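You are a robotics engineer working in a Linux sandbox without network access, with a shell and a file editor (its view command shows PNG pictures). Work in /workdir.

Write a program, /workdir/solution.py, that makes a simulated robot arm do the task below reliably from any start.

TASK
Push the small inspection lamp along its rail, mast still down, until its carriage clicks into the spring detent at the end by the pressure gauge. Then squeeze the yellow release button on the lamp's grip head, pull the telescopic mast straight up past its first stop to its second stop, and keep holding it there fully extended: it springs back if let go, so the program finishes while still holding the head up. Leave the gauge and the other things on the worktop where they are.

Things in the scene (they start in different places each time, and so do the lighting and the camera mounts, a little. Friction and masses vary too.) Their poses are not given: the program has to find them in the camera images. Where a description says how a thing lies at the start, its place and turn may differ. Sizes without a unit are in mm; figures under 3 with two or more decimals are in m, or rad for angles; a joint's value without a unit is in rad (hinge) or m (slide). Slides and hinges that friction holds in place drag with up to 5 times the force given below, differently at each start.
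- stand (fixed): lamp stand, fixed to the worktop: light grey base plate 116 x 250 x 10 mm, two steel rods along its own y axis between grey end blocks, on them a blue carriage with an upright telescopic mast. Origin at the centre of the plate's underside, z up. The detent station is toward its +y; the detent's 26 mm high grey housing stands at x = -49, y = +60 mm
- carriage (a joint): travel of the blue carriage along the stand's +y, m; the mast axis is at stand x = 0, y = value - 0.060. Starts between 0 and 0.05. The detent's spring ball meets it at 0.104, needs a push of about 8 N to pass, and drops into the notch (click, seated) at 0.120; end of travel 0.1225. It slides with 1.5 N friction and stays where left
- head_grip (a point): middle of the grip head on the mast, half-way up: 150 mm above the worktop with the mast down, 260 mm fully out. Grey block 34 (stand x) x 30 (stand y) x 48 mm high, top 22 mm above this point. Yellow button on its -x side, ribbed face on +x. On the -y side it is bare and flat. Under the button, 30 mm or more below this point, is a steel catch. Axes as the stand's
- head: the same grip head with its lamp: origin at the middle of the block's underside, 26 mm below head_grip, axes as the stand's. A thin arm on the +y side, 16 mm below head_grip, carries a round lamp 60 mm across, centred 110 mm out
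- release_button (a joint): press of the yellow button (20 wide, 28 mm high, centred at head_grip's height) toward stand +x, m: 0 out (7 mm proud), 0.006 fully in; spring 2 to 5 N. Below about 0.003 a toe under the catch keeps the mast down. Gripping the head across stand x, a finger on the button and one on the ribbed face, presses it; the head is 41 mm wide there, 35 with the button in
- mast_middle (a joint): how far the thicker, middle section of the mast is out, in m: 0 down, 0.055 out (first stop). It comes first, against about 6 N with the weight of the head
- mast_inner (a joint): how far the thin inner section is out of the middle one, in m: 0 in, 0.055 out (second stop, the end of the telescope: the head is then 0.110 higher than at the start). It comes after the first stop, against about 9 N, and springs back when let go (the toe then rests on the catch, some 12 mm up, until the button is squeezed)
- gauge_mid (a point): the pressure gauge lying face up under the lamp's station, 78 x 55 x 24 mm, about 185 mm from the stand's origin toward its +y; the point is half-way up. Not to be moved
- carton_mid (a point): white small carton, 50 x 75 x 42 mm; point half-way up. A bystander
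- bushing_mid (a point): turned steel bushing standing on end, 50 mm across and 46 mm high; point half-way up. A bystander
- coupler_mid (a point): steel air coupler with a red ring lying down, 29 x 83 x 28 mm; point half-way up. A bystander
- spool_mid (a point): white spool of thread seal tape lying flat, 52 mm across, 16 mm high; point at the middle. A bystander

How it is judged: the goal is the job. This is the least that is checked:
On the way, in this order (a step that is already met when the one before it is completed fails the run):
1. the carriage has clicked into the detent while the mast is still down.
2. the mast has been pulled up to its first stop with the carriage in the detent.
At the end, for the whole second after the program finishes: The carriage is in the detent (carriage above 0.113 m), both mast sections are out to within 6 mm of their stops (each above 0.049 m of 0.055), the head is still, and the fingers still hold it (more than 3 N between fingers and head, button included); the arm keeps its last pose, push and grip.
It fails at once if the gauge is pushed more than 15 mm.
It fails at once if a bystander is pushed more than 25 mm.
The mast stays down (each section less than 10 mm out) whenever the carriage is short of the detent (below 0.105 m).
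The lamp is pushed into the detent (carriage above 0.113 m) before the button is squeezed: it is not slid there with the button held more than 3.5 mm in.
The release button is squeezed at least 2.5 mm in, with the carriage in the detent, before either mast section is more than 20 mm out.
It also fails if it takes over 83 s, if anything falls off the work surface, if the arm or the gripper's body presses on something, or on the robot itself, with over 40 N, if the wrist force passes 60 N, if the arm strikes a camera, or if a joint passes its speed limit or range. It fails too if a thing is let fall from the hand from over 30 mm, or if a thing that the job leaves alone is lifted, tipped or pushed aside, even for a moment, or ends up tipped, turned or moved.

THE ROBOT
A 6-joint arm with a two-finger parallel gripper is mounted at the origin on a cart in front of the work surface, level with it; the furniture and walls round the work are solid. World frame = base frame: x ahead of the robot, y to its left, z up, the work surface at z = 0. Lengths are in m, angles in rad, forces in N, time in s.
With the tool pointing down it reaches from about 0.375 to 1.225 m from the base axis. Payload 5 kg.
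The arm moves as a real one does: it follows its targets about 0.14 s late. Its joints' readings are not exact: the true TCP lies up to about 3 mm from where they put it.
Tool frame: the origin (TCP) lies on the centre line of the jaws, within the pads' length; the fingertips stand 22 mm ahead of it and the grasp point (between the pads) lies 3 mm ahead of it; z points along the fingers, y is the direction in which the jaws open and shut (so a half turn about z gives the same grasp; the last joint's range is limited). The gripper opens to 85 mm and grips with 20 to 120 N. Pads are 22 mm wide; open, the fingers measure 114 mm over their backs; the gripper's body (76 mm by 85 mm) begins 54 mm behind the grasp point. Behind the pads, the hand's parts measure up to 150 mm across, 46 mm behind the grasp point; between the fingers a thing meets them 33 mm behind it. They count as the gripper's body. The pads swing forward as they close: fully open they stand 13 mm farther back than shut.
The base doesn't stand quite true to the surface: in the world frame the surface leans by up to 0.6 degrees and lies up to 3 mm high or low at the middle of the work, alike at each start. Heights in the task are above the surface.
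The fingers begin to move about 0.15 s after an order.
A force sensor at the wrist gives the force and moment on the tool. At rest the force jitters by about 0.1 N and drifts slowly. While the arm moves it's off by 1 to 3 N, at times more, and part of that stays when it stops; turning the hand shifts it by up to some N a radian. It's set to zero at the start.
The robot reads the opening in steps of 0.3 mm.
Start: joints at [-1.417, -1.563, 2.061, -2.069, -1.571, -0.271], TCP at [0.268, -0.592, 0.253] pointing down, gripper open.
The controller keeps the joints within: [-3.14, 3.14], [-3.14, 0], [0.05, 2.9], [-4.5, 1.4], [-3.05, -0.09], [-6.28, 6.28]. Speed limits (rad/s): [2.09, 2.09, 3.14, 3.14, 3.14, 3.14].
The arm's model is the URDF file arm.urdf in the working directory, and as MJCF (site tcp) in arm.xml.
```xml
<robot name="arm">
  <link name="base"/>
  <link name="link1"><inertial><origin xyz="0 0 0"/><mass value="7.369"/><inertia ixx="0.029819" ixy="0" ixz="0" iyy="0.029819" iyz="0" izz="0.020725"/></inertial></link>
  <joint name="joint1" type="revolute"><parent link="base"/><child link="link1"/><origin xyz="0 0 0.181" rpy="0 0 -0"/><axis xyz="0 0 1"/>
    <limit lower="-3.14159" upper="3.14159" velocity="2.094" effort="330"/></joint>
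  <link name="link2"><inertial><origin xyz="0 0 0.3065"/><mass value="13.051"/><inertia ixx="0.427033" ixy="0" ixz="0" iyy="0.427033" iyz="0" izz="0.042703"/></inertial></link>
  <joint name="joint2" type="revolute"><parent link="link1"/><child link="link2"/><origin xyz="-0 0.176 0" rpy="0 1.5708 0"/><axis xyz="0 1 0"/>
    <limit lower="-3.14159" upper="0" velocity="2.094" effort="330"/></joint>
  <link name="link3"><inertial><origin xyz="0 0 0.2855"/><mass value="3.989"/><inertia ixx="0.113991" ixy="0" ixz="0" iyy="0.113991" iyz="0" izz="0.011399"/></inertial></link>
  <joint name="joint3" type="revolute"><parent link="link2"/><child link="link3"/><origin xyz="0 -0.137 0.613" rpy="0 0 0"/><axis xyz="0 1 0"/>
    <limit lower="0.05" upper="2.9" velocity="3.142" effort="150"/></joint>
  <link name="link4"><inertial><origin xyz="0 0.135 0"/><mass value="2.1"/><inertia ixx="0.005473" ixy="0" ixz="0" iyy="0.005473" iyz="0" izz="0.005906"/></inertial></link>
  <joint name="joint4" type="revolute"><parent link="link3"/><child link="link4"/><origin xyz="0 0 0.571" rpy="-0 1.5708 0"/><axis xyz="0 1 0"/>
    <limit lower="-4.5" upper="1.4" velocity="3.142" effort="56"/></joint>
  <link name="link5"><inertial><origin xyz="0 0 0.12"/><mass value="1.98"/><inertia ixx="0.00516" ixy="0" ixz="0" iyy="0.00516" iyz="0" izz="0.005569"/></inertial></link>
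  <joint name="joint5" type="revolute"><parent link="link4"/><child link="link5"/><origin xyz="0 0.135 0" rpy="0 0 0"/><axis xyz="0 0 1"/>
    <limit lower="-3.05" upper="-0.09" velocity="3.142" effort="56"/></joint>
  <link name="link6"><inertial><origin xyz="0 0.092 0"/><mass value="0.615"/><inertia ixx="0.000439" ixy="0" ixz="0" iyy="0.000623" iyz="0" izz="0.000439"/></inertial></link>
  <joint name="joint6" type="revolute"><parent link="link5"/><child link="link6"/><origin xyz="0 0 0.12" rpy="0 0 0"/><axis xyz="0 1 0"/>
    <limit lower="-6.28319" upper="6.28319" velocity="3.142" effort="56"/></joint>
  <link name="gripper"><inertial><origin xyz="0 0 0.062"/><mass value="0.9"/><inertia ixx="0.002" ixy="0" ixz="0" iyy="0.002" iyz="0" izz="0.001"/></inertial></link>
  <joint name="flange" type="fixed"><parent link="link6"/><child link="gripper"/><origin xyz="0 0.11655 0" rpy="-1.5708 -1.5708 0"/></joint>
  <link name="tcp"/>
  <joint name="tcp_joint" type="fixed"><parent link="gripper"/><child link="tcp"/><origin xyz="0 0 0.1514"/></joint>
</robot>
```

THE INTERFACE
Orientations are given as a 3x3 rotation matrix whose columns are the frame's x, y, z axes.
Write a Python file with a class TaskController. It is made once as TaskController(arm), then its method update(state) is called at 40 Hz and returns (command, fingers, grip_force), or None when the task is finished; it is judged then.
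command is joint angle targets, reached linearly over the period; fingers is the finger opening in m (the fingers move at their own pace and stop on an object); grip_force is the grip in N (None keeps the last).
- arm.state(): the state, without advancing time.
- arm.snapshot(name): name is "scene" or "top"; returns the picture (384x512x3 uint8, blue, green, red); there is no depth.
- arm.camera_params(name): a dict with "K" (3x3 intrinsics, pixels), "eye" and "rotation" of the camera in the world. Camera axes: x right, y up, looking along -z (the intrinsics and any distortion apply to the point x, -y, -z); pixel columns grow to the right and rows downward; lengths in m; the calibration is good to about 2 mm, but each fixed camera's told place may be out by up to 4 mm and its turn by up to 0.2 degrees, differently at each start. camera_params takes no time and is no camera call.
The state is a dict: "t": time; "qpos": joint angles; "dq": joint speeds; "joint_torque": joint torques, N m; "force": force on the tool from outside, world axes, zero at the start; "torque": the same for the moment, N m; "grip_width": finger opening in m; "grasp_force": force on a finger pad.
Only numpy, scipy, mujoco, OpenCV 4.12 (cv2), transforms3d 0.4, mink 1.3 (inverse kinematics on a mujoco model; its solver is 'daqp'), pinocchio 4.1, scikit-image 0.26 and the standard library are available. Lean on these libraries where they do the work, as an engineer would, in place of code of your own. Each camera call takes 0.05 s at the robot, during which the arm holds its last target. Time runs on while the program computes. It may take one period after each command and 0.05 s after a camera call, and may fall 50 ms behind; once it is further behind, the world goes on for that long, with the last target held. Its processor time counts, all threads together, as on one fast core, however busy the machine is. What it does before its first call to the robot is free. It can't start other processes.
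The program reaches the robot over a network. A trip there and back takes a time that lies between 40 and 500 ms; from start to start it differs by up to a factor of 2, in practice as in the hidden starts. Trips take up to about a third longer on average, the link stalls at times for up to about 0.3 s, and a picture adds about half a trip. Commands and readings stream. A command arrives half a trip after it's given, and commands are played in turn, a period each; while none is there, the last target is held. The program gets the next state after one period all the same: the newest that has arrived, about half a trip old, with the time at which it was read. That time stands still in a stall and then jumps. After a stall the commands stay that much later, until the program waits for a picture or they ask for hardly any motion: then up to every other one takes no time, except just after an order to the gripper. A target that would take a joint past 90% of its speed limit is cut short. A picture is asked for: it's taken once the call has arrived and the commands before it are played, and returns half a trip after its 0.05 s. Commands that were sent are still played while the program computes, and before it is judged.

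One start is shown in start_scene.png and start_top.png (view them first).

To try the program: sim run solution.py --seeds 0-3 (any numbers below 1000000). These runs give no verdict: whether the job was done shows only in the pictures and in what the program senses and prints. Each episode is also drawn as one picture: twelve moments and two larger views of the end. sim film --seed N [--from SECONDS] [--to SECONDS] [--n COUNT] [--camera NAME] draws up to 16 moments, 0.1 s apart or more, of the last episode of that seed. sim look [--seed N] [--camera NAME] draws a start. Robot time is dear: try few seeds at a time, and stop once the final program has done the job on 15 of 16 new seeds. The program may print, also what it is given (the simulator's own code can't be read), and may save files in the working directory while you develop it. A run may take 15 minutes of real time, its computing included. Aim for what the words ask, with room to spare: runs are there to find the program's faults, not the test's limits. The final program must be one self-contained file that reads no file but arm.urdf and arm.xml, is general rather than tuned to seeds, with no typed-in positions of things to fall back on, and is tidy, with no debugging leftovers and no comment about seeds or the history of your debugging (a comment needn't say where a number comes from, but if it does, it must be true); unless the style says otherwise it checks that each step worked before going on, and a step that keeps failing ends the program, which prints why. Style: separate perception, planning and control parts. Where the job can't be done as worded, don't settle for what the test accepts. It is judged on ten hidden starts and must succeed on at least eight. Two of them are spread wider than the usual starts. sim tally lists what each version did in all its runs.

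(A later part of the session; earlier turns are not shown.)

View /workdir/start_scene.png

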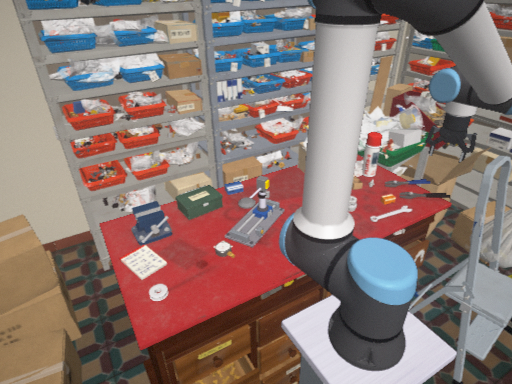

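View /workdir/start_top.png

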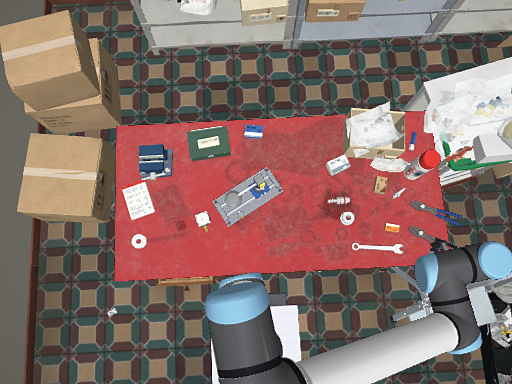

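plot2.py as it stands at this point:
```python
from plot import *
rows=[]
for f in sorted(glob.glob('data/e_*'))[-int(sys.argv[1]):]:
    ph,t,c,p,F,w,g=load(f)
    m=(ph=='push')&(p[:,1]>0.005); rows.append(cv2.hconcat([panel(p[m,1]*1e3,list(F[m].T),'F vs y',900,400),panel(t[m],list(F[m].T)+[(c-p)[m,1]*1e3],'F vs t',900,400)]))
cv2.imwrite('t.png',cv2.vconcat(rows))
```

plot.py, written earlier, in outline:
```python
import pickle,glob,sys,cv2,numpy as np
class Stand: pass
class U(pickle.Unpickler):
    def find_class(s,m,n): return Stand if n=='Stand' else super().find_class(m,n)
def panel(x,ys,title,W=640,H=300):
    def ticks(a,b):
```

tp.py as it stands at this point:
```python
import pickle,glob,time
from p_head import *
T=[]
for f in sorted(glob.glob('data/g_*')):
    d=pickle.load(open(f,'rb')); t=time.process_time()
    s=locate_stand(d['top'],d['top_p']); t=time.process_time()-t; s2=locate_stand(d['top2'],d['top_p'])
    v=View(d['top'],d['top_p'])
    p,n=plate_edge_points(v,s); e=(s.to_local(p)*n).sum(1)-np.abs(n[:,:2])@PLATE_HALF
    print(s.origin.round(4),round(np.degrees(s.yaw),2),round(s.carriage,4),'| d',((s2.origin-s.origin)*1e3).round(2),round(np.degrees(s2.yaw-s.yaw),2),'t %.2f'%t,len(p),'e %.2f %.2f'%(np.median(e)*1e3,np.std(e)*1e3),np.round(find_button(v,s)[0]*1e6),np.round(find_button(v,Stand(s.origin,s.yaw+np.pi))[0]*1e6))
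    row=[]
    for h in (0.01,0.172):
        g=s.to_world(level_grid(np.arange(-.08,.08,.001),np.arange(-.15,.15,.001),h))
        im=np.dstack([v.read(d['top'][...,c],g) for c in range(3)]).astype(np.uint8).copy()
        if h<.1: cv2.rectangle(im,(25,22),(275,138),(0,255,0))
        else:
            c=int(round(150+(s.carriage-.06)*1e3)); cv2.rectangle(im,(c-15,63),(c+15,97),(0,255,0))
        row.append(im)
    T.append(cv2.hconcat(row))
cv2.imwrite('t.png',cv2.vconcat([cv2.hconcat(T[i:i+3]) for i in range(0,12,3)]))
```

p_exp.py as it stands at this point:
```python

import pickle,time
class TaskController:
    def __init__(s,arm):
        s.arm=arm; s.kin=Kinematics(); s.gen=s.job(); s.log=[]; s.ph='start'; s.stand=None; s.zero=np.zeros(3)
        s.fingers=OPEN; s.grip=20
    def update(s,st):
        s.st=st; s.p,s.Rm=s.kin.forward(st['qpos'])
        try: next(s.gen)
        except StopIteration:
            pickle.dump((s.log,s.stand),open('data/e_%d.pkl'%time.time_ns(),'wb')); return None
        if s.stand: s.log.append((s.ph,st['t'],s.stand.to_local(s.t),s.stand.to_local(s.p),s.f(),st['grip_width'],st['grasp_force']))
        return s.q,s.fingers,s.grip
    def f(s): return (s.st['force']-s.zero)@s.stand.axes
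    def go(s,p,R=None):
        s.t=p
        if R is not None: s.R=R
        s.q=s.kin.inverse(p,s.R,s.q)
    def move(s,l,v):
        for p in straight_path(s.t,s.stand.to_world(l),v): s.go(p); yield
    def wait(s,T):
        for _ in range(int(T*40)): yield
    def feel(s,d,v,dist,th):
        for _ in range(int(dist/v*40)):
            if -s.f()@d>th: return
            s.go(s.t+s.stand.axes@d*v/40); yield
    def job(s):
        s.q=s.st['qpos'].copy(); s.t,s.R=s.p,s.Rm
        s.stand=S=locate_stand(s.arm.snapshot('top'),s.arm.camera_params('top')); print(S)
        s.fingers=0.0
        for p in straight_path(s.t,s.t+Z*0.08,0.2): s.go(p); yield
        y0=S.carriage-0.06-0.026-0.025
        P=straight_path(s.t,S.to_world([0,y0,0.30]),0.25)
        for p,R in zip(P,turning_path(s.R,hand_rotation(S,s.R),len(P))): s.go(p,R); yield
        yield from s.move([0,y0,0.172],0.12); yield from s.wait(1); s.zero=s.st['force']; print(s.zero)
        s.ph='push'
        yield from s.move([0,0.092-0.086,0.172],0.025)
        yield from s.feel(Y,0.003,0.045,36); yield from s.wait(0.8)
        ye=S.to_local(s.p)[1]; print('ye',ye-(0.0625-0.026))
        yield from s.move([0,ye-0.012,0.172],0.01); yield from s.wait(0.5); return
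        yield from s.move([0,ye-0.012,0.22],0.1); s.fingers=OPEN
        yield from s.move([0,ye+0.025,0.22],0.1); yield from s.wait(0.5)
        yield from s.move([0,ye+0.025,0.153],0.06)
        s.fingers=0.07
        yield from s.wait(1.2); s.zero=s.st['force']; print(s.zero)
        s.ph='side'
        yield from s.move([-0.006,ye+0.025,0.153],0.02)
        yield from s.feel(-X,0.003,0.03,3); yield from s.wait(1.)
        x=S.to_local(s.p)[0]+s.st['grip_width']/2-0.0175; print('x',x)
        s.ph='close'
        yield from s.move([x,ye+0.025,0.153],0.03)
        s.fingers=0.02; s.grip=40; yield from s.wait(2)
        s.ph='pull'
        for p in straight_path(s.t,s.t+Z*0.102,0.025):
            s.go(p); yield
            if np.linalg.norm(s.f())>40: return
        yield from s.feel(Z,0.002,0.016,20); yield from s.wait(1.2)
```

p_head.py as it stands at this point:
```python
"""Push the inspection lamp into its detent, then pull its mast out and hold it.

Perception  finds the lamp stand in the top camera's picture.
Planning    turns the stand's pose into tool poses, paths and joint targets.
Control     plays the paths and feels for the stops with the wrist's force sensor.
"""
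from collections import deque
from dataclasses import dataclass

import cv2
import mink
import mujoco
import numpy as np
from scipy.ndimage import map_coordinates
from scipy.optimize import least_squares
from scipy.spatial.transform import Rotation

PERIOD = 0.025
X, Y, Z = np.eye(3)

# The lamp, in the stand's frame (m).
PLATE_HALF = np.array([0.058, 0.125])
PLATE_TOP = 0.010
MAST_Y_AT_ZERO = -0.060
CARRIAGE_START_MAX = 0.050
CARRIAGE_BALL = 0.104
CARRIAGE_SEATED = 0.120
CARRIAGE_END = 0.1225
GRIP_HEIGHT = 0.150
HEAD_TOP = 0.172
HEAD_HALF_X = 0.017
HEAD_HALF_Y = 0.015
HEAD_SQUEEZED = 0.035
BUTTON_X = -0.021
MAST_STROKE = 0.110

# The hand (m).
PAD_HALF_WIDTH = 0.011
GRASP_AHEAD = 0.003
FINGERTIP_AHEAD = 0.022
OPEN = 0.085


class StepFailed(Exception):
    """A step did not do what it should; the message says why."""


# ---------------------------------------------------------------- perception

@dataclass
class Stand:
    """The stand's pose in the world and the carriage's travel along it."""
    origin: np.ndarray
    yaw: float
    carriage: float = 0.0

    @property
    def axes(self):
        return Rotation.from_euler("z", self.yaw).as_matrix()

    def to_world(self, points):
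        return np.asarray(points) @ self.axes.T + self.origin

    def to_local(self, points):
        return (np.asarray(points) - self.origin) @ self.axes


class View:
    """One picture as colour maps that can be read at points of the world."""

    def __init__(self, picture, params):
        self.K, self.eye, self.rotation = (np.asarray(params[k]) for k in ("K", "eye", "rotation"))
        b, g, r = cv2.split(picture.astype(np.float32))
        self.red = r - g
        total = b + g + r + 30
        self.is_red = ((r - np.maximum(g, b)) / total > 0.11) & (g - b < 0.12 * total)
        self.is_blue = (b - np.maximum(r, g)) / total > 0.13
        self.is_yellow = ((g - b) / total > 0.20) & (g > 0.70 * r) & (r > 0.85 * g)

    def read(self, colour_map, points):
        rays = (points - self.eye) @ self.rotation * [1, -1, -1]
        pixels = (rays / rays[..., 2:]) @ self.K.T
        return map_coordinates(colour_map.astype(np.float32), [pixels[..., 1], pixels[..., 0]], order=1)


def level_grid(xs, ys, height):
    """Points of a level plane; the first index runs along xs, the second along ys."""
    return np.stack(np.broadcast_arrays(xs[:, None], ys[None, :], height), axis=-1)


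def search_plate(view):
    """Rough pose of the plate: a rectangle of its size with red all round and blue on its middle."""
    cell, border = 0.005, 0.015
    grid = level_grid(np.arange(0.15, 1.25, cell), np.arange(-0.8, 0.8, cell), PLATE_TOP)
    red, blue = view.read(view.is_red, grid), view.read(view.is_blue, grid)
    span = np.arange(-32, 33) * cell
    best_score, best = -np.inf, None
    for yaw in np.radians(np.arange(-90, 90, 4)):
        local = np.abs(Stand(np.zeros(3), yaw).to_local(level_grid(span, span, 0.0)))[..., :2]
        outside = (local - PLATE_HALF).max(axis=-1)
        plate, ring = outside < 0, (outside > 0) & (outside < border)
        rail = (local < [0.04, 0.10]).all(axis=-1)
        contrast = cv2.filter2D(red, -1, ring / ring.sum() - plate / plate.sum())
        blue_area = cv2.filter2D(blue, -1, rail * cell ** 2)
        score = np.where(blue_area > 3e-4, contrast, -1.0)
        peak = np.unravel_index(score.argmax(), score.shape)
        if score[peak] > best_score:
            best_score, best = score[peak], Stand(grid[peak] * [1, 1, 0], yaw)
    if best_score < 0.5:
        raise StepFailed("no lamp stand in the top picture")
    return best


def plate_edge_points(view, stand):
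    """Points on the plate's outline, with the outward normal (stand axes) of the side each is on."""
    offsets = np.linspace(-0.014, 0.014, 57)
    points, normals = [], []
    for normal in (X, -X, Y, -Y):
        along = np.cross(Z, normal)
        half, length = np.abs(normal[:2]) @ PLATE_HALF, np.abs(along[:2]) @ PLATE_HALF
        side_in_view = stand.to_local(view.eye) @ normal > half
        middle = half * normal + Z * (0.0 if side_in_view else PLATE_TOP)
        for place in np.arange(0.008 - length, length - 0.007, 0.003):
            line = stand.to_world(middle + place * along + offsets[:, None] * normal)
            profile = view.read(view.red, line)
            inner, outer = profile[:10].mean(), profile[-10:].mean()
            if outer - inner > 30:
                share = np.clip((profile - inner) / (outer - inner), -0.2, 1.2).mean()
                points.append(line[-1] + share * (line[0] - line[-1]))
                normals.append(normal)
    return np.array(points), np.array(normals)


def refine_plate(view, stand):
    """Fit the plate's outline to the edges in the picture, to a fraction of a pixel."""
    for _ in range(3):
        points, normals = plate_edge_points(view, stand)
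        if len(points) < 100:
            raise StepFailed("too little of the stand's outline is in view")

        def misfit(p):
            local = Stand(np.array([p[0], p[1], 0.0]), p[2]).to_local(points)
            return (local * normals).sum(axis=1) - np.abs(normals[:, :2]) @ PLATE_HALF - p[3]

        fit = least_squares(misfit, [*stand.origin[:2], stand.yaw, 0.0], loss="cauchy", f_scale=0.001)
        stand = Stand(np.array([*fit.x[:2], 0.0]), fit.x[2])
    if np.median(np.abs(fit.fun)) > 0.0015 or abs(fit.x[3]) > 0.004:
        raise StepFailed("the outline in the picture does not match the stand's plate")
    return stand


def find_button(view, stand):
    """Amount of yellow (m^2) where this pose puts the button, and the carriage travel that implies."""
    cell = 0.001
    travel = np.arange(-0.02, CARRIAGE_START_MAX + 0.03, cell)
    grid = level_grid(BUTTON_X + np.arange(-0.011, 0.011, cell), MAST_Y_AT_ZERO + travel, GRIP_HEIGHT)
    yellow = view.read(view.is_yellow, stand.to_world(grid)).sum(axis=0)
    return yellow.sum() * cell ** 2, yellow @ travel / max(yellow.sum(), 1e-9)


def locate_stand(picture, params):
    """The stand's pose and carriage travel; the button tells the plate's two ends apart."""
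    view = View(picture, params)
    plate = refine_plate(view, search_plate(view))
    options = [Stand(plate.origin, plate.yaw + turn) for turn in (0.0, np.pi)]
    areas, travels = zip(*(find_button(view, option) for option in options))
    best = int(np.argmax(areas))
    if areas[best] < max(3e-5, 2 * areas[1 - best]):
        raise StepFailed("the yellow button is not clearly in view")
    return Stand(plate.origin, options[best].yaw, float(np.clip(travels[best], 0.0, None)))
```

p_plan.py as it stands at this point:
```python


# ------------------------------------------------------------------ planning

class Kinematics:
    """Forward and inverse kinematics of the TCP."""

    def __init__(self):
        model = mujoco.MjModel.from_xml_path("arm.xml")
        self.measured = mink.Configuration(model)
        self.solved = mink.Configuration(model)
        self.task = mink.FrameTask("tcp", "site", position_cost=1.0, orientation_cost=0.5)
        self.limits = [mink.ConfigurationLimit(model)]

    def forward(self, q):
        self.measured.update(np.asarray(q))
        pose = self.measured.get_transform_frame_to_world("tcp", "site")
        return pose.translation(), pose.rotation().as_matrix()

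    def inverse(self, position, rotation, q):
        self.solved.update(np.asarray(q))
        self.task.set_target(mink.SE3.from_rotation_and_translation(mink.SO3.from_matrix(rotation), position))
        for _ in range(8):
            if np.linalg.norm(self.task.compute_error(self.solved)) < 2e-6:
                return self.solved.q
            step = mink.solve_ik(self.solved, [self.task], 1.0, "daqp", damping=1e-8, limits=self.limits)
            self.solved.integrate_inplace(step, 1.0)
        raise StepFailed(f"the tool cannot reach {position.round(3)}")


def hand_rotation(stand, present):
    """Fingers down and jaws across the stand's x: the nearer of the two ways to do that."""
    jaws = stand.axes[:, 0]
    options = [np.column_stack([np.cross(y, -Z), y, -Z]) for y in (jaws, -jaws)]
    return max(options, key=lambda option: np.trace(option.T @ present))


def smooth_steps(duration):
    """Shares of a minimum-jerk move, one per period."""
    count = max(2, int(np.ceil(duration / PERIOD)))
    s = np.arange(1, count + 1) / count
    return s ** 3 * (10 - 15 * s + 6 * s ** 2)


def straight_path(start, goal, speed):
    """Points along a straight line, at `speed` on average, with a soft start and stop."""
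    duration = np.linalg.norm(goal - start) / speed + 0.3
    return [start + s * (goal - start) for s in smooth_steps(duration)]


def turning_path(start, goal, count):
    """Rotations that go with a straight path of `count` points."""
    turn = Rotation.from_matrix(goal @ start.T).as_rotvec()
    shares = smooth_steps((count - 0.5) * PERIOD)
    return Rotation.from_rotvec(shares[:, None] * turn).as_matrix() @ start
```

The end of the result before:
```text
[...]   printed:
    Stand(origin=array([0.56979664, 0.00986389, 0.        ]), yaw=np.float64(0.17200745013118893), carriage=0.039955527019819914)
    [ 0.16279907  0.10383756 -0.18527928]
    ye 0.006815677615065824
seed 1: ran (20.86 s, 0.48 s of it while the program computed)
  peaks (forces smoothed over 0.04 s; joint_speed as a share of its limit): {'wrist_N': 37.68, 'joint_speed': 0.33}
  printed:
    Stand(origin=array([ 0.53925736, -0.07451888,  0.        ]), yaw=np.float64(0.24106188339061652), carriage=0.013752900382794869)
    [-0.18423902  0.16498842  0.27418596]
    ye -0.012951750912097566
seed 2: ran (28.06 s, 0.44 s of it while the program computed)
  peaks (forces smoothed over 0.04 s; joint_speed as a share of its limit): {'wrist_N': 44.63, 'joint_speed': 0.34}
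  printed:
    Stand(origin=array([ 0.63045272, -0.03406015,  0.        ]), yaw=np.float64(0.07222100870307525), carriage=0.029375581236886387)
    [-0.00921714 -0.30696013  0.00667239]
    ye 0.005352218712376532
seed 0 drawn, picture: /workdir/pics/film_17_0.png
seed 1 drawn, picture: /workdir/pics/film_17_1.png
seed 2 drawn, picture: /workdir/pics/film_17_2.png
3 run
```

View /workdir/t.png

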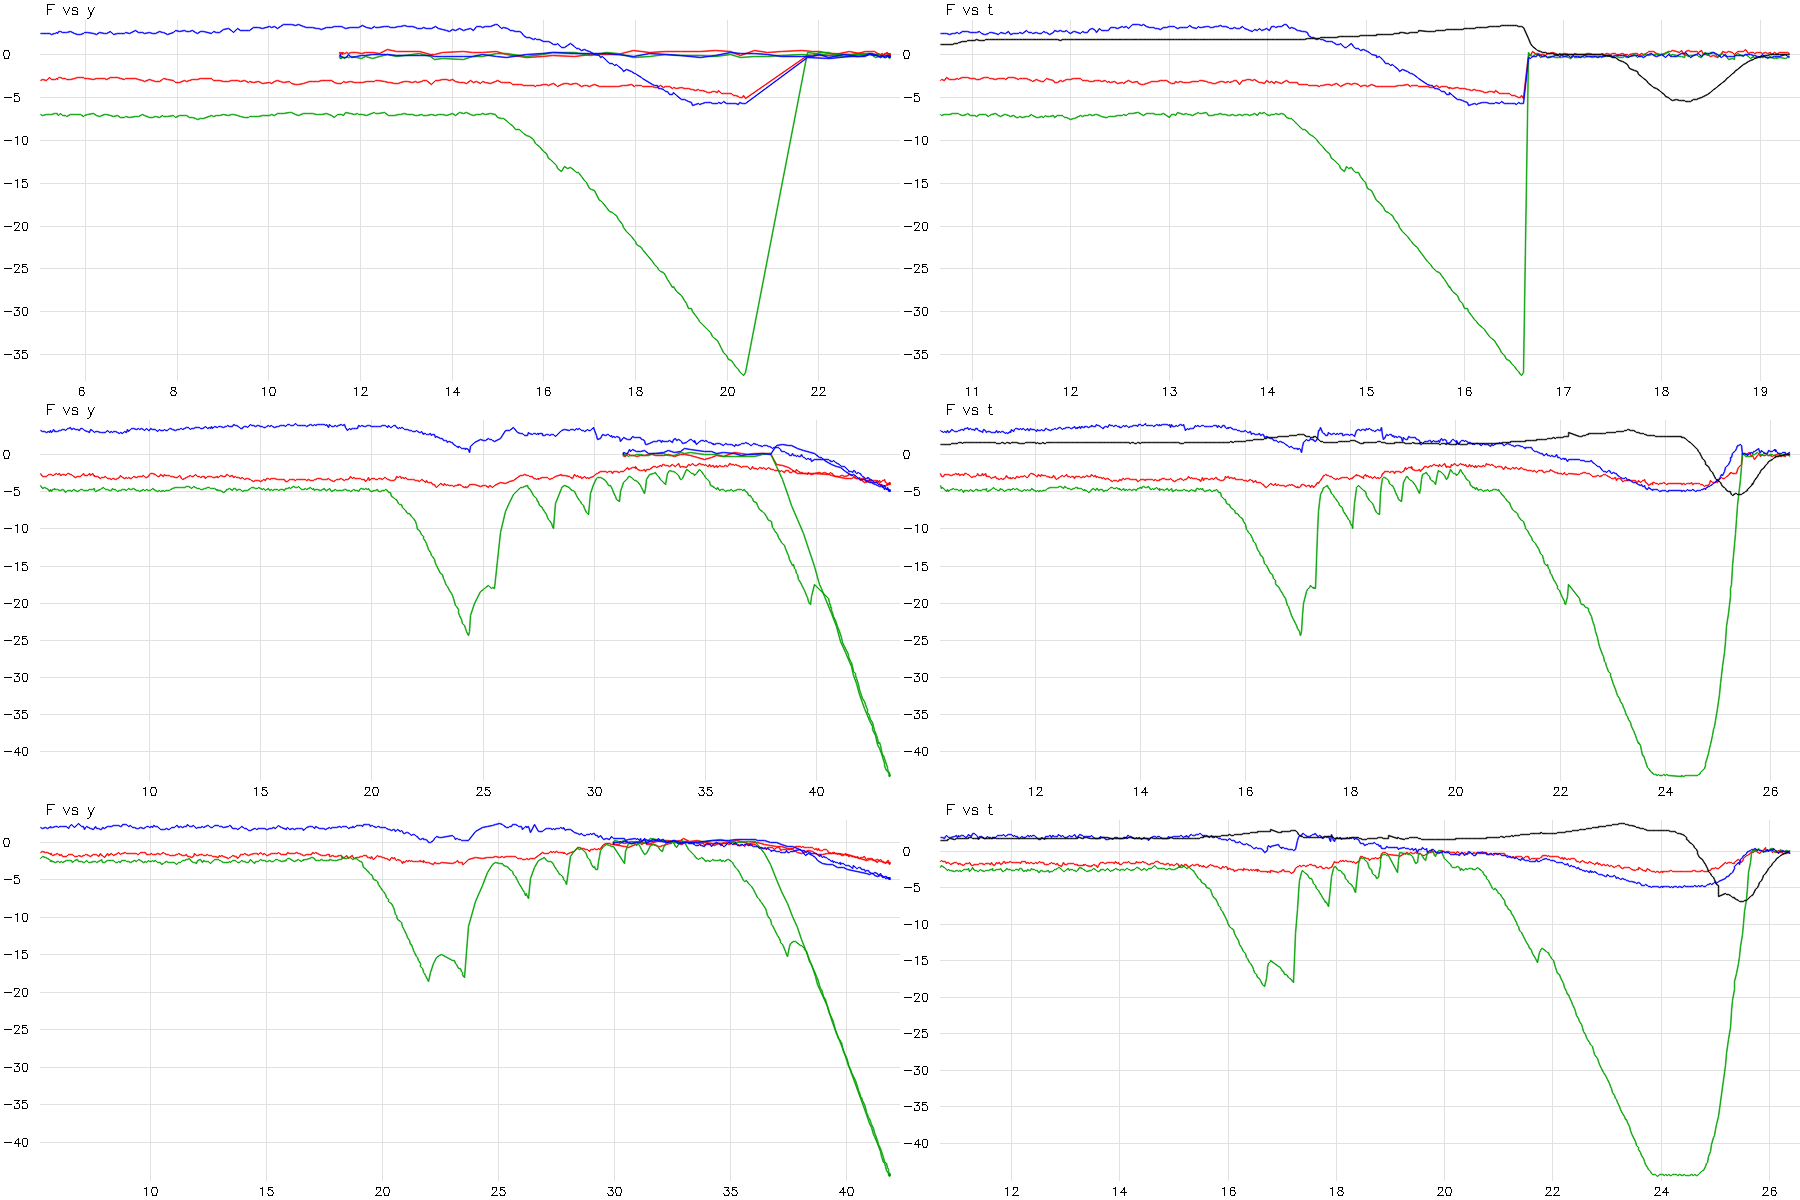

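```bash
cd /workdir; python - <<'E'
s=open('p_exp.py').read()
a=s.index("        yield from s.move([0,0.092-0.086"); b=s.index("        ye=S.to_local")
for v in (0.010,0.030):
    open('exp%d.py'%(v*1e3),'w').write(open('p_head.py').read()+open('p_plan.py').read()+s[:a]+f"""        yield from s.move([0,0.0,0.172],0.04)
        yield from s.feel(Y,{v},0.031,100); yield from s.wait(0.8)
"""+s[b:])
E
sim run exp10.py --seeds 1; sim run exp30.py --seeds 1; python plot2.py 2
```

View /workdir/t.png

```text
seed 1: ran (16.42 s, 0.48 s of it while the program computed)
  peaks (forces smoothed over 0.04 s; joint_speed as a share of its limit): {'wrist_N': 40.28, 'joint_speed': 0.33}
  printed:
    Stand(origin=array([ 0.53925736, -0.07451888,  0.        ]), yaw=np.float64(0.24106188339061652), carriage=0.013752900382794869)
    [-0.18423902  0.16498842  0.27418596]
    ye -0.005888022548596716
seed 1 drawn, picture: /workdir/pics/film_18_1.png
1 run
seed 1: ran (14.34 s, 0.48 s of it while the program computed)
  peaks (forces smoothed over 0.04 s; joint_speed as a share of its limit): {'wrist_N': 28.13, 'joint_speed': 0.33}
  printed:
    Stand(origin=array([ 0.53925736, -0.07451888,  0.        ]), yaw=np.float64(0.24106188339061652), carriage=0.013752900382794869)
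    [-0.18423902  0.16498842  0.27418596]
    ye -0.00624347394530746
seed 1 drawn, picture: /workdir/pics/film_19_1.png
1 run
```

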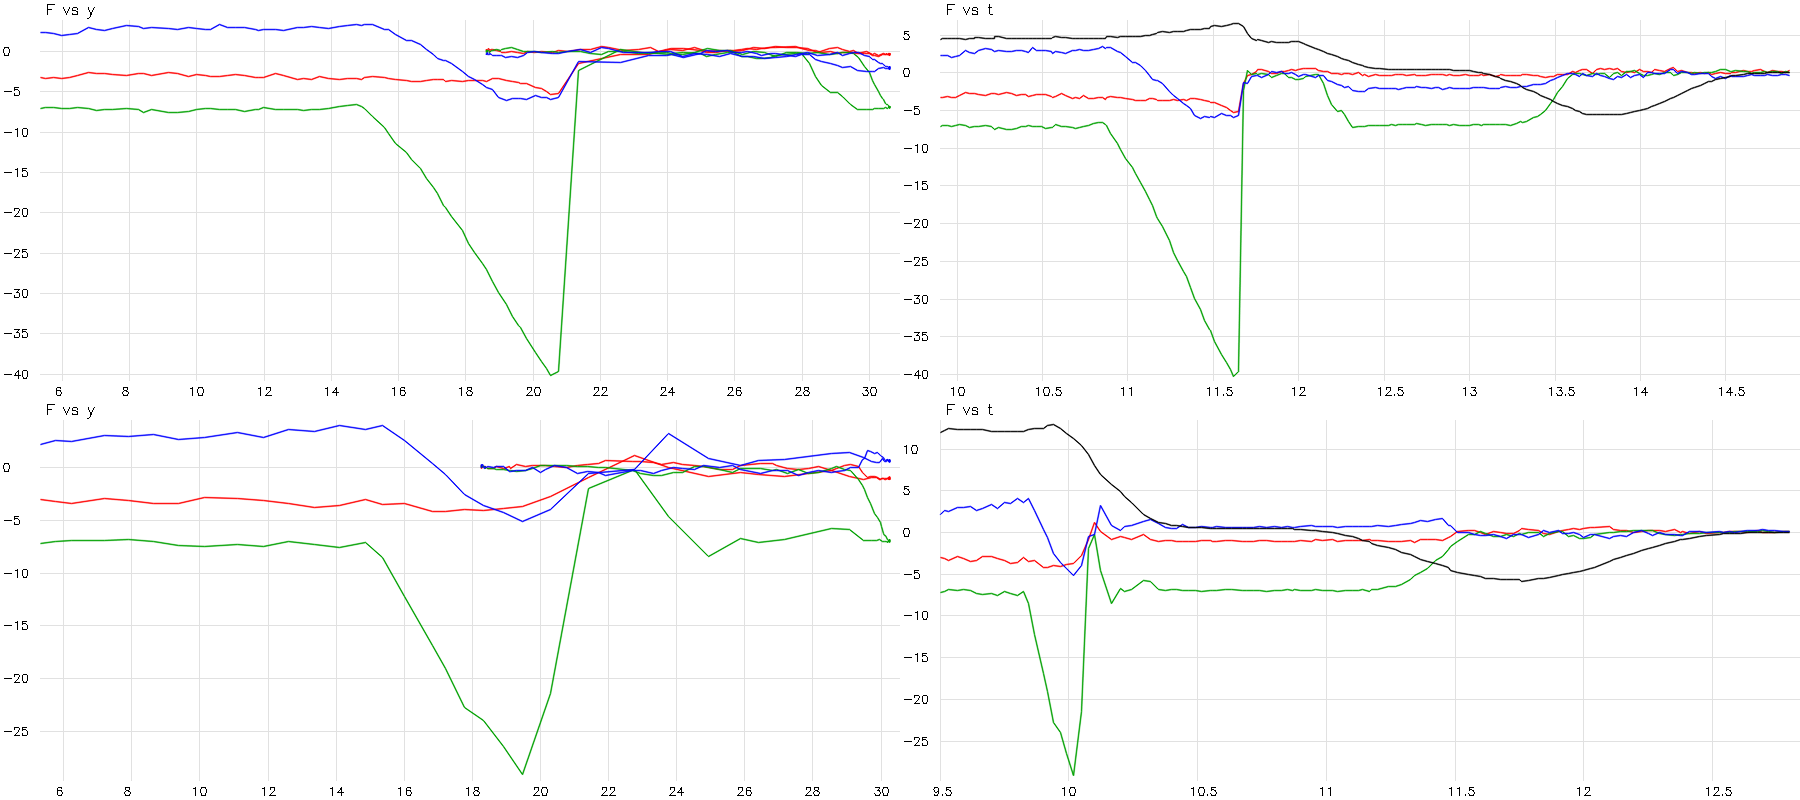

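```bash
cd /workdir; python - <<'E'
s=open('p_head.py').read()
s=s.replace("""        self.is_yellow = ((g - b) / total > 0.20) & (g > 0.70 * r) & (r > 0.85 * g)
""","""        self.yellow = np.clip(((g - b) / total - 0.08) / 0.15, 0, 1) * ((g > 0.70 * r) & (r > 0.85 * g))
""").replace("view.is_yellow","view.yellow")
s=s.replace("np.arange(-0.02, CARRIAGE_START_MAX + 0.03, cell)","np.arange(-0.02, CARRIAGE_BALL, cell)")
s=s.replace("CARRIAGE_START_MAX = 0.050\n","").replace("CARRIAGE_END = 0.1225\n","").replace("HEAD_TOP = 0.172\n","").replace("from collections import deque\n","")
s=s.replace("float(np.clip(travels[best], 0.0, None))","float(max(travels[best], 0.0))")
s+='''

def find_force_step(places, forces, expected, tolerance):
    """Where, near `expected`, the force along a stroke steps up the most, and by how much."""
    window = 0.003
    best_place, best_rise = expected, 0.0
    for place in expected + np.arange(-tolerance, tolerance, 0.0002):
        before = forces[(places > place - window) & (places <= place)]
        after = forces[(places > place) & (places < place + window)]
        if min(len(before), len(after)) >= 3 and after.mean() - before.mean() > best_rise:
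            best_place, best_rise = place, after.mean() - before.mean()
    return best_place, best_rise
'''
open('p_head.py','w').write(s)
s=open('p_plan.py').read()
s=s.replace('''def turning_path''','''def steady_path(start, goal, speed):
    """Points along a straight line at a constant speed, with brief ramps at the ends."""
    count = max(1, int(np.ceil(np.linalg.norm(goal - start) / speed / PERIOD)))
    shares = np.cumsum(np.convolve(np.ones(count) / count, np.ones(4) / 4))
    return [start + s * (goal - start) for s in shares]


def turning_path''')
s=s.replace('''def smooth_steps''','''def pushing_point(carriage):
    """TCP (stand frame) with the shut fingers' side against the head's bare face at this travel."""
    return np.array([0.0, MAST_Y_AT_ZERO + carriage - HEAD_HALF_Y - PAD_HALF_WIDTH, GRIP_HEIGHT + FINGERTIP_AHEAD])


def at_height(point, height):
    return np.array([point[0], point[1], height])


def smooth_steps''')
open('p_plan.py','w').write(s)
E
cat > p_ctl.py <<'E'


# ------------------------------------------------------------------- control

class Hand:
    """Motions of the tool, in the stand's frame. Each is a generator that yields once per period."""

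    CRASH_FORCE = 30.0      # N, ends a move that should meet nothing
    GIVE = 4e-5             # m/s per N of side load; low, as the link is slow

    def __init__(self, state):
        self.kinematics = Kinematics()
        self.joints = np.array(state["qpos"])
        self.target, self.rotation = self.kinematics.forward(self.joints)
        self.fingers, self.grip_force = OPEN, 20.0
        self.stand = Stand(np.zeros(3), 0.0)
        self.times, self.positions, self.forces = [], [], []
        self.force_zero = np.zeros(3)
        self.width = OPEN

    def sense(self, state):
        self.width = state["grip_width"]
        if not self.times or state["t"] > self.times[-1]:
            self.times.append(state["t"])
            self.positions.append(self.kinematics.forward(state["qpos"])[0])
            self.forces.append(np.array(state["force"]))

    def record(self, first):
        """TCP places, and the forces that the tool exerts, from reading number `first` on."""
        exerted = self.force_zero - np.array(self.forces[first:])
        return self.stand.to_local(self.positions[first:]), exerted @ self.stand.axes

    @property
    def place(self):
        return self.stand.to_local(self.positions[-1])

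    @property
    def aim(self):
        return self.stand.to_local(self.target)

    @property
    def push(self):
        return self.record(-3)[1].mean(axis=0)

    def zero_force(self):
        self.force_zero = np.mean(self.forces[-8:], axis=0)

    def set_aim(self, point):
        target = self.stand.to_world(point)
        self.joints = self.kinematics.inverse(target, self.rotation, self.joints)
        self.target = target

    def shift(self, step, giving=False):
        """Move the aim by one period's step; when `giving`, also yield to loads across the mast."""
        relief = -self.GIVE * PERIOD * self.push * [1, 1, 0] if giving else 0.0
        self.set_aim(self.aim + step + relief)

    def follow(self, path, limit=CRASH_FORCE, giving=False):
        for step in np.diff([self.aim, *path], axis=0):
            if np.linalg.norm(self.push) > limit:
                raise StepFailed(f"met {np.linalg.norm(self.push):.0f} N on the way")
            self.shift(step, giving)
            yield

    def move(self, goal, speed, **options):
        yield from self.follow(straight_path(self.aim, goal, speed), **options)

    def travel(self, goal, rotation):
        """A long move through free air, turning the hand on the way."""
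        path = straight_path(self.aim, goal, 0.25)
        for point, self.rotation in zip(path, turning_path(self.rotation, rotation, len(path))):
            self.set_aim(point)
            yield

    def settle(self):
        """Wait until the readings, which come late, show the arm at rest on its target."""
        for _ in range(int(4.0 / PERIOD)):
            yield
            recent = np.array(self.positions[-12:])
            if np.ptp(recent, axis=0).max() < 1e-4 and np.linalg.norm(recent[-1] - self.target) < 0.005:
                return
        raise StepFailed("the arm does not come to rest on its target")

    def feel(self, direction, speed, reach, force, giving=False):
        """Creep until the push along `direction` passes `force`; return the TCP's place at that moment."""
        for _ in range(int(reach / speed / PERIOD)):
            if self.push @ direction > force:
                return self.place
            self.shift(direction * speed * PERIOD, giving)
            yield
        raise StepFailed(f"felt no stop within {1e3 * reach:.0f} mm")

    def set_fingers(self, opening, duration):
        """Order the opening gradually, then wait until the fingers arrive or stop on something."""
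        for self.fingers in np.linspace(self.fingers, opening, int(duration / PERIOD) + 2)[1:]:
            yield
        for _ in range(int(1.3 / PERIOD)):
            if abs(self.width - opening) < 0.0015:
                return
            yield


class LampJob:
    """The steps of the job, each checked before the next."""

    SIGHT_ERROR = 0.015     # m, the most that camera and joint errors shift the stand by
    CLEAR_HEIGHT = 0.220    # m, TCP height at which the fingers pass over the head
    TRAVEL_HEIGHT = 0.330   # m, TCP height on the way between the start and the stand
    STROKE_SPEED = 0.060    # m/s, fast enough that the carriage does not stick on the ball
    FEELING_WIDTH = 0.070   # m, finger opening while feeling for the ribbed face
    HOLD_MARGIN = 6.0       # N, pull against the second stop beyond the mast's spring

    def __init__(self, arm, hand):
        self.arm, self.hand = arm, hand
        self.lookout = at_height(hand.target, self.TRAVEL_HEIGHT), hand.rotation
        self.touch_offset = np.zeros(3)     # felt place of the head less its seen place
        self.rail_drag = 0.0
        self.head = None                    # head_grip with the carriage seated, stand frame
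        self.bottom = None                  # TCP height at which the mast was gripped
        self.mast_spring = None

    def run(self):
        yield from self.attempt("finding the stand", self.look, tries=3)
        yield from self.attempt("finding the head by touch", self.meet_head, self.look_again)
        yield from self.attempt("pushing into the detent", self.seat_carriage, self.take_run_up)
        yield from self.attempt("squeezing the button", self.grip_head, self.let_go)
        yield from self.attempt("pulling the mast out", self.pull_mast, self.grip_harder)
        yield from self.attempt("holding the mast", self.hold_mast, self.grip_harder)

    @staticmethod
    def attempt(name, step, recover=None, tries=2):
        for tries_left in reversed(range(tries)):
            try:
                return (yield from step())
            except StepFailed as failure:
                if not tries_left:
                    raise StepFailed(f"{name} failed {tries} times: {failure}") from None
                print(f"{name}: {failure}; trying again")
            if recover:
                yield from recover()

    def look(self):
        yield
        stand = self.hand.stand = locate_stand(self.arm.snapshot("top"), self.arm.camera_params("top"))
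        print(f"stand at {stand.origin[:2].round(3)}, turned {np.degrees(stand.yaw):.1f} deg, "
              f"carriage at {stand.carriage:.3f}")

    def look_again(self):
        hand = self.hand
        yield from hand.move(hand.aim - 0.01 * Y, 0.03, limit=np.inf)
        yield from hand.move(at_height(hand.aim, self.TRAVEL_HEIGHT), 0.15, limit=np.inf)
        yield from hand.travel(hand.stand.to_local(self.lookout[0]), self.lookout[1])
        yield from hand.settle()
        yield from self.look()

    def meet_head(self):
        """Start the carriage moving with shut fingers; the step in force shows where the head is."""
        hand, carriage = self.hand, self.hand.stand.carriage
        margin = self.SIGHT_ERROR + 0.007
        start = pushing_point(carriage - margin)
        end = pushing_point(min(carriage + margin, CARRIAGE_BALL - self.SIGHT_ERROR))
        hand.fingers = 0.0
        yield from hand.move(at_height(hand.aim, self.TRAVEL_HEIGHT), 0.2)
        yield from hand.travel(at_height(start, self.TRAVEL_HEIGHT), hand_rotation(hand.stand, hand.rotation))
        yield from hand.move(at_height(start, self.CLEAR_HEIGHT), 0.15)
        yield from hand.move(start, 0.05)
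        yield from hand.settle()
        hand.zero_force()
        first = len(hand.times)
        yield from hand.follow(steady_path(start, end, 0.012))
        yield from hand.settle()
        places, forces = hand.record(first)
        seen = pushing_point(carriage)[1]
        felt, rise = find_force_step(places[:, 1], forces[:, 1], seen, self.SIGHT_ERROR)
        if rise < 0.7:
            raise StepFailed("the fingers did not feel the head")
        self.touch_offset = (felt - seen) * Y
        self.rail_drag = max(rise, np.median(forces[places[:, 1] > felt, 1]))
        print(f"head felt {1e3 * (felt - seen):+.1f} mm from where it was seen; rail drags {self.rail_drag:.1f} N")

    def seat_carriage(self):
        """Pass the ball in one steady stroke, then creep on until the notch holds the carriage."""
        hand = self.hand
        first = len(hand.times)
        past_ball = pushing_point(CARRIAGE_SEATED - 0.004) + self.touch_offset
        yield from hand.follow(steady_path(hand.aim, past_ball, self.STROKE_SPEED), limit=50.0)
        yield from hand.settle()
        peak = hand.record(first)[1][:, 1].max()
        if hand.push[1] > max(self.rail_drag + 10.0, 0.8 * peak):
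            raise StepFailed(f"the carriage is stuck, at {hand.push[1]:.0f} N")
        if peak < self.rail_drag + 3.0:
            raise StepFailed("the detent's ball was not felt")
        seat = yield from hand.feel(Y, 0.002, 0.013, self.rail_drag + 6.0)
        travel = (seat - pushing_point(0.0) - self.touch_offset)[1]
        if abs(travel - CARRIAGE_SEATED) > 0.006:
            raise StepFailed(f"the carriage stopped at {travel:.3f}, not in the notch")
        self.head = np.array([0.0, seat[1] + PAD_HALF_WIDTH + HEAD_HALF_Y - 0.001, GRIP_HEIGHT])
        print(f"clicked in: {peak:.0f} N over the ball, seated at {travel:.4f}")
        yield from hand.move(hand.aim - 0.012 * Y, 0.03, limit=np.inf)

    def take_run_up(self):
        yield from self.hand.move(pushing_point(CARRIAGE_BALL - 0.015) + self.touch_offset, 0.03, limit=np.inf)
        yield from self.hand.settle()

    def grip_head(self):
        """Straddle the head, find its ribbed face by touch, centre on it and squeeze the button in."""
        hand = self.hand
        straddle = self.head + GRASP_AHEAD * Z - 0.0035 * X
        yield from hand.move(at_height(hand.aim, self.CLEAR_HEIGHT), 0.1, limit=np.inf)
        yield from hand.set_fingers(OPEN, 0.3)
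        yield from hand.move(at_height(straddle, self.CLEAR_HEIGHT), 0.08)
        yield from hand.move(straddle, 0.05)
        yield from hand.set_fingers(self.FEELING_WIDTH, 0.4)
        yield from hand.settle()
        hand.zero_force()
        touch = yield from hand.feel(-X, 0.003, 2 * self.SIGHT_ERROR + 0.003, 2.0)
        ribbed_face = touch[0] + hand.width / 2 + 0.0005
        if abs(ribbed_face - HEAD_HALF_X) > self.SIGHT_ERROR:
            raise StepFailed("the finger met something that is not the ribbed face")
        yield from hand.move(np.array([ribbed_face - HEAD_SQUEEZED / 2, *straddle[1:]]), 0.03, limit=np.inf)
        yield from hand.settle()
        hand.zero_force()
        self.bottom = hand.place[2]
        hand.grip_force = 45.0
        yield from hand.set_fingers(HEAD_SQUEEZED - 0.012, 0.8)
        self.check_grip()
        print(f"button squeezed: fingers at {1e3 * hand.width:.1f} mm, "
              f"head {1e3 * (ribbed_face - HEAD_HALF_X):+.1f} mm across from where it was seen")

    def check_grip(self):
        if abs(self.hand.width - HEAD_SQUEEZED) > 0.0025:
            raise StepFailed(f"the fingers stand at {1e3 * self.hand.width:.1f} mm, not on the squeezed head")

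    def let_go(self):
        yield from self.hand.set_fingers(OPEN, 0.3)

    def grip_harder(self):
        self.hand.grip_force = 80.0
        yield from self.hand.move(self.hand.aim - 0.002 * Z, 0.01, limit=np.inf)
        yield from self.hand.settle()

    def pull_mast(self):
        """Pull past the first stop to just short of the second, then creep up to it."""
        hand = self.hand
        yield from hand.move(at_height(hand.aim, self.bottom + MAST_STROKE - 0.004), 0.02, limit=40.0, giving=True)
        yield from hand.settle()
        self.check_grip()
        self.mast_spring = hand.push[2]
        top = yield from hand.feel(Z, 0.0015, 0.012, self.mast_spring + 4.0, giving=True)
        if top[2] - self.bottom < MAST_STROKE - 0.003:
            raise StepFailed(f"the mast stopped {1e3 * (top[2] - self.bottom):.0f} mm out")
        yield from hand.settle()

    def hold_mast(self):
        """Ease the pull to a little more than the spring's, so that the mast stays on its stop."""
        hand = self.hand
        wanted = self.mast_spring + self.HOLD_MARGIN
        for _ in range(int(3.0 / PERIOD)):
            hand.shift(hand.GIVE * PERIOD * (wanted - hand.push[2]) * Z, giving=True)
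            yield
        for _ in range(int(0.8 / PERIOD)):
            yield
        yield from hand.settle()
        self.check_grip()
        if hand.push[2] < self.mast_spring + 2.0:
            raise StepFailed("the mast is not resting on its second stop")
        print(f"holding the mast {1e3 * (hand.place[2] - self.bottom):.1f} mm out with {hand.push[2]:.0f} N")


class TaskController:
    def __init__(self, arm):
        self.arm = arm
        self.hand = Hand(arm.state())
        self.steps = LampJob(arm, self.hand).run()

    def update(self, state):
        self.hand.sense(state)
        try:
            next(self.steps)
        except StopIteration:
            return None
        except StepFailed as failure:
            print(f"giving up: {failure}")
            return None
        return self.hand.joints, float(self.hand.fingers), self.hand.grip_force
E
cat > p_dbg.py <<'E'

import pickle,time
_T=TaskController
class TaskController(_T):
    log=None
    def update(s,st):
        if s.log is None: s.log=[]
        r=_T.update(s,st); h=s.hand
        if r is None:
            d=dict(log=s.log,stand=(h.stand.origin,h.stand.yaw,h.stand.carriage))
            d['img']=s.arm.snapshot('scene'); d['p']=s.arm.camera_params('scene')
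            pickle.dump(d,open('data/r_%d.pkl'%time.time_ns(),'wb')); print('final push',h.push.round(1), 'pad',round(st['grasp_force'],1)); return None
        g=s.steps.gi_yieldfrom; g=g.gi_yieldfrom if g else None
        s.log.append((g.__name__ if g else '',st['t'],h.aim,h.place,h.record(-1)[1][0],st['grip_width'],st['grasp_force']))
        return r
E
cat > plot3.py <<'E'
from plot import *
rows=[]
for f in sorted(glob.glob('data/r_*'))[-int(sys.argv[1]):]:
    d=pickle.load(open(f,'rb')); ph,t,c,p,F,w,g=[np.array(c) for c in zip(*d['log'])]
    W,H=490,240
    m=(ph=='meet_head')&(p[:,2]<0.1725); a=panel(p[m,1]*1e3,list(F[m].T),'meet %s'%d['stand'][0].round(3),W,H)
    m=ph=='seat_carriage'; b=panel(p[m,1]*1e3,list(F[m].T),'seat',W,H)
    m=ph=='grip_head'; e=panel(t[m],list(F[m].T)+[w[m]*100],'grip',W,H)
    m=(ph=='pull_mast')|(ph=='hold_mast'); k=panel(t[m],list(F[m].T)+[(p[m,2]-.153)*100],'pull',W,H)
    rows.append(cv2.hconcat([a,b,e,k]))
cv2.imwrite('t.png',cv2.vconcat(rows))
E
cat p_head.py p_plan.py p_ctl.py > solution.py; cat solution.py p_dbg.py > dbg.py; python tp.py; sim run dbg.py --seeds 0-3; python plot3.py 4
```

View /workdir/t.png

```text
[ 0.5393 -0.0745  0.    ] 13.81 0.0143 | d [-0.01 -0.02  0.  ] -0.0 t 0.45 226 e -0.27 0.97 226.0 0.0
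[0.5698 0.0099 0.    ] 9.86 0.0394 | d [0.   0.02 0.  ] 0.01 t 0.43 226 e 0.15 0.87 260.0 0.0
[ 0.6305 -0.0341  0.    ] 4.14 0.0289 | d [-0.02  0.    0.  ] -0.01 t 0.44 226 e 0.03 0.86 255.0 0.0
[ 0.4272 -0.0489  0.    ] 27.33 0.0036 | d [ 0.01 -0.    0.  ] -0.0 t 0.45 226 e 0.45 0.94 130.0 0.0
[0.524 0.059 0.   ] -6.31 0.0287 | d [ 0.01 -0.01  0.  ] -0.0 t 0.45 226 e 0.10 0.68 217.0 0.0
[ 0.5119 -0.0911  0.    ] 10.52 0.0483 | d [-0.02  0.07  0.  ] 0.01 t 0.44 226 e 0.15 1.21 173.0 0.0
[ 0.6057 -0.1261  0.    ] -20.01 0.0024 | d [0.02 0.02 0.  ] -0.01 t 0.46 226 e -0.43 1.32 250.0 0.0
[ 0.5319 -0.0497  0.    ] -39.65 0.0149 | d [-0.01 -0.02  0.  ] 0.0 t 0.45 226 e 0.03 0.92 205.0 0.0
[ 0.5444 -0.0542  0.    ] 12.45 0.0348 | d [ 0.01 -0.03  0.  ] 0.01 t 0.44 226 e 0.17 0.90 217.0 0.0
[0.5001 0.0065 0.    ] 20.82 0.0418 | d [-0.01  0.01  0.  ] 0.01 t 0.45 226 e 0.06 0.84 200.0 0.0
[0.5271 0.0016 0.    ] -0.36 0.0241 | d [-0.   -0.02  0.  ] 0.0 t 0.45 226 e 0.17 0.58 214.0 0.0
[ 0.4537 -0.1526  0.    ] -13.09 0.0084 | d [ 0.02 -0.01  0.  ] 0.01 t 0.45 226 e 0.20 0.77 224.0 0.0
seed 0: ran (49.52 s, 0.47 s of it while the program computed)
  peaks (forces smoothed over 0.04 s; joint_speed as a share of its limit): {'wrist_N': 30.31, 'joint_speed': 0.36}
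  printed:
    stand at [0.57 0.01], turned 9.9 deg, carriage at 0.039
    head felt +3.2 mm from where it was seen; rail drags 4.7 N
    clicked in: 36 N over the ball, seated at 0.1210
    button squeezed: fingers at 34.1 mm, head -2.8 mm across from where it was seen
    holding the mast 110.7 mm out with 15 N
    final push [-1.5  1.  15.5] pad 46.9
seed 1: ran (46.88 s, 0.44 s of it while the program computed)
  peaks (forces smoothed over 0.04 s; joint_speed as a share of its limit): {'wrist_N': 32.67, 'joint_speed': 0.33}
  printed:
    stand at [ 0.539 -0.075], turned 13.8 deg, carriage at 0.014
    head felt -2.8 mm from where it was seen; rail drags 6.9 N
    clicked in: 37 N over the ball, seated at 0.1212
    button squeezed: fingers at 34.1 mm, head +2.4 mm across from where it was seen
    holding the mast 110.7 mm out with 15 N
    final push [-1.3  1.3 14.7] pad 46.8
seed 2: ran (51.5 s, 0.47 s of it while the program computed)
  peaks (forces smoothed over 0.04 s; joint_speed as a share of its limit): {'wrist_N': 28.02, 'joint_speed': 0.35}
  printed:
    stand at [ 0.63  -0.034], turned 4.1 deg, carriage at 0.029
    head felt +1.4 mm from where it was seen; rail drags 2.7 N
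    clicked in: 35 N over the ball, seated at 0.1210
    button squeezed: fingers at 34.1 mm, head -4.0 mm across from where it was seen
    holding the mast 110.7 mm out with 15 N
    final push [-1.5  0.8 14.8] pad 47.0
seed 3: ran (48.57 s, 0.48 s of it while the program computed)
  peaks (forces smoothed over 0.04 s; joint_speed as a share of its limit): {'wrist_N': 32.7, 'joint_speed': 0.32}
  printed:
    stand at [ 0.427 -0.049], turned 27.3 deg, carriage at 0.003
    head felt +5.8 mm from where it was seen; rail drags 7.6 N
    clicked in: 36 N over the ball, seated at 0.1214
    button squeezed: fingers at 34.1 mm, head +3.3 mm across from where it was seen
    holding the mast 110.8 mm out with 15 N
    final push [-0.7  1.3 15.1] pad 47.2
seed 0 drawn, picture: /workdir/pics/film_23_0.png
seed 1 drawn, picture: /workdir/pics/film_23_1.png
seed 2 drawn, picture: /workdir/pics/film_23_2.png
seed 3 drawn, picture: /workdir/pics/film_23_3.png
4 run
```

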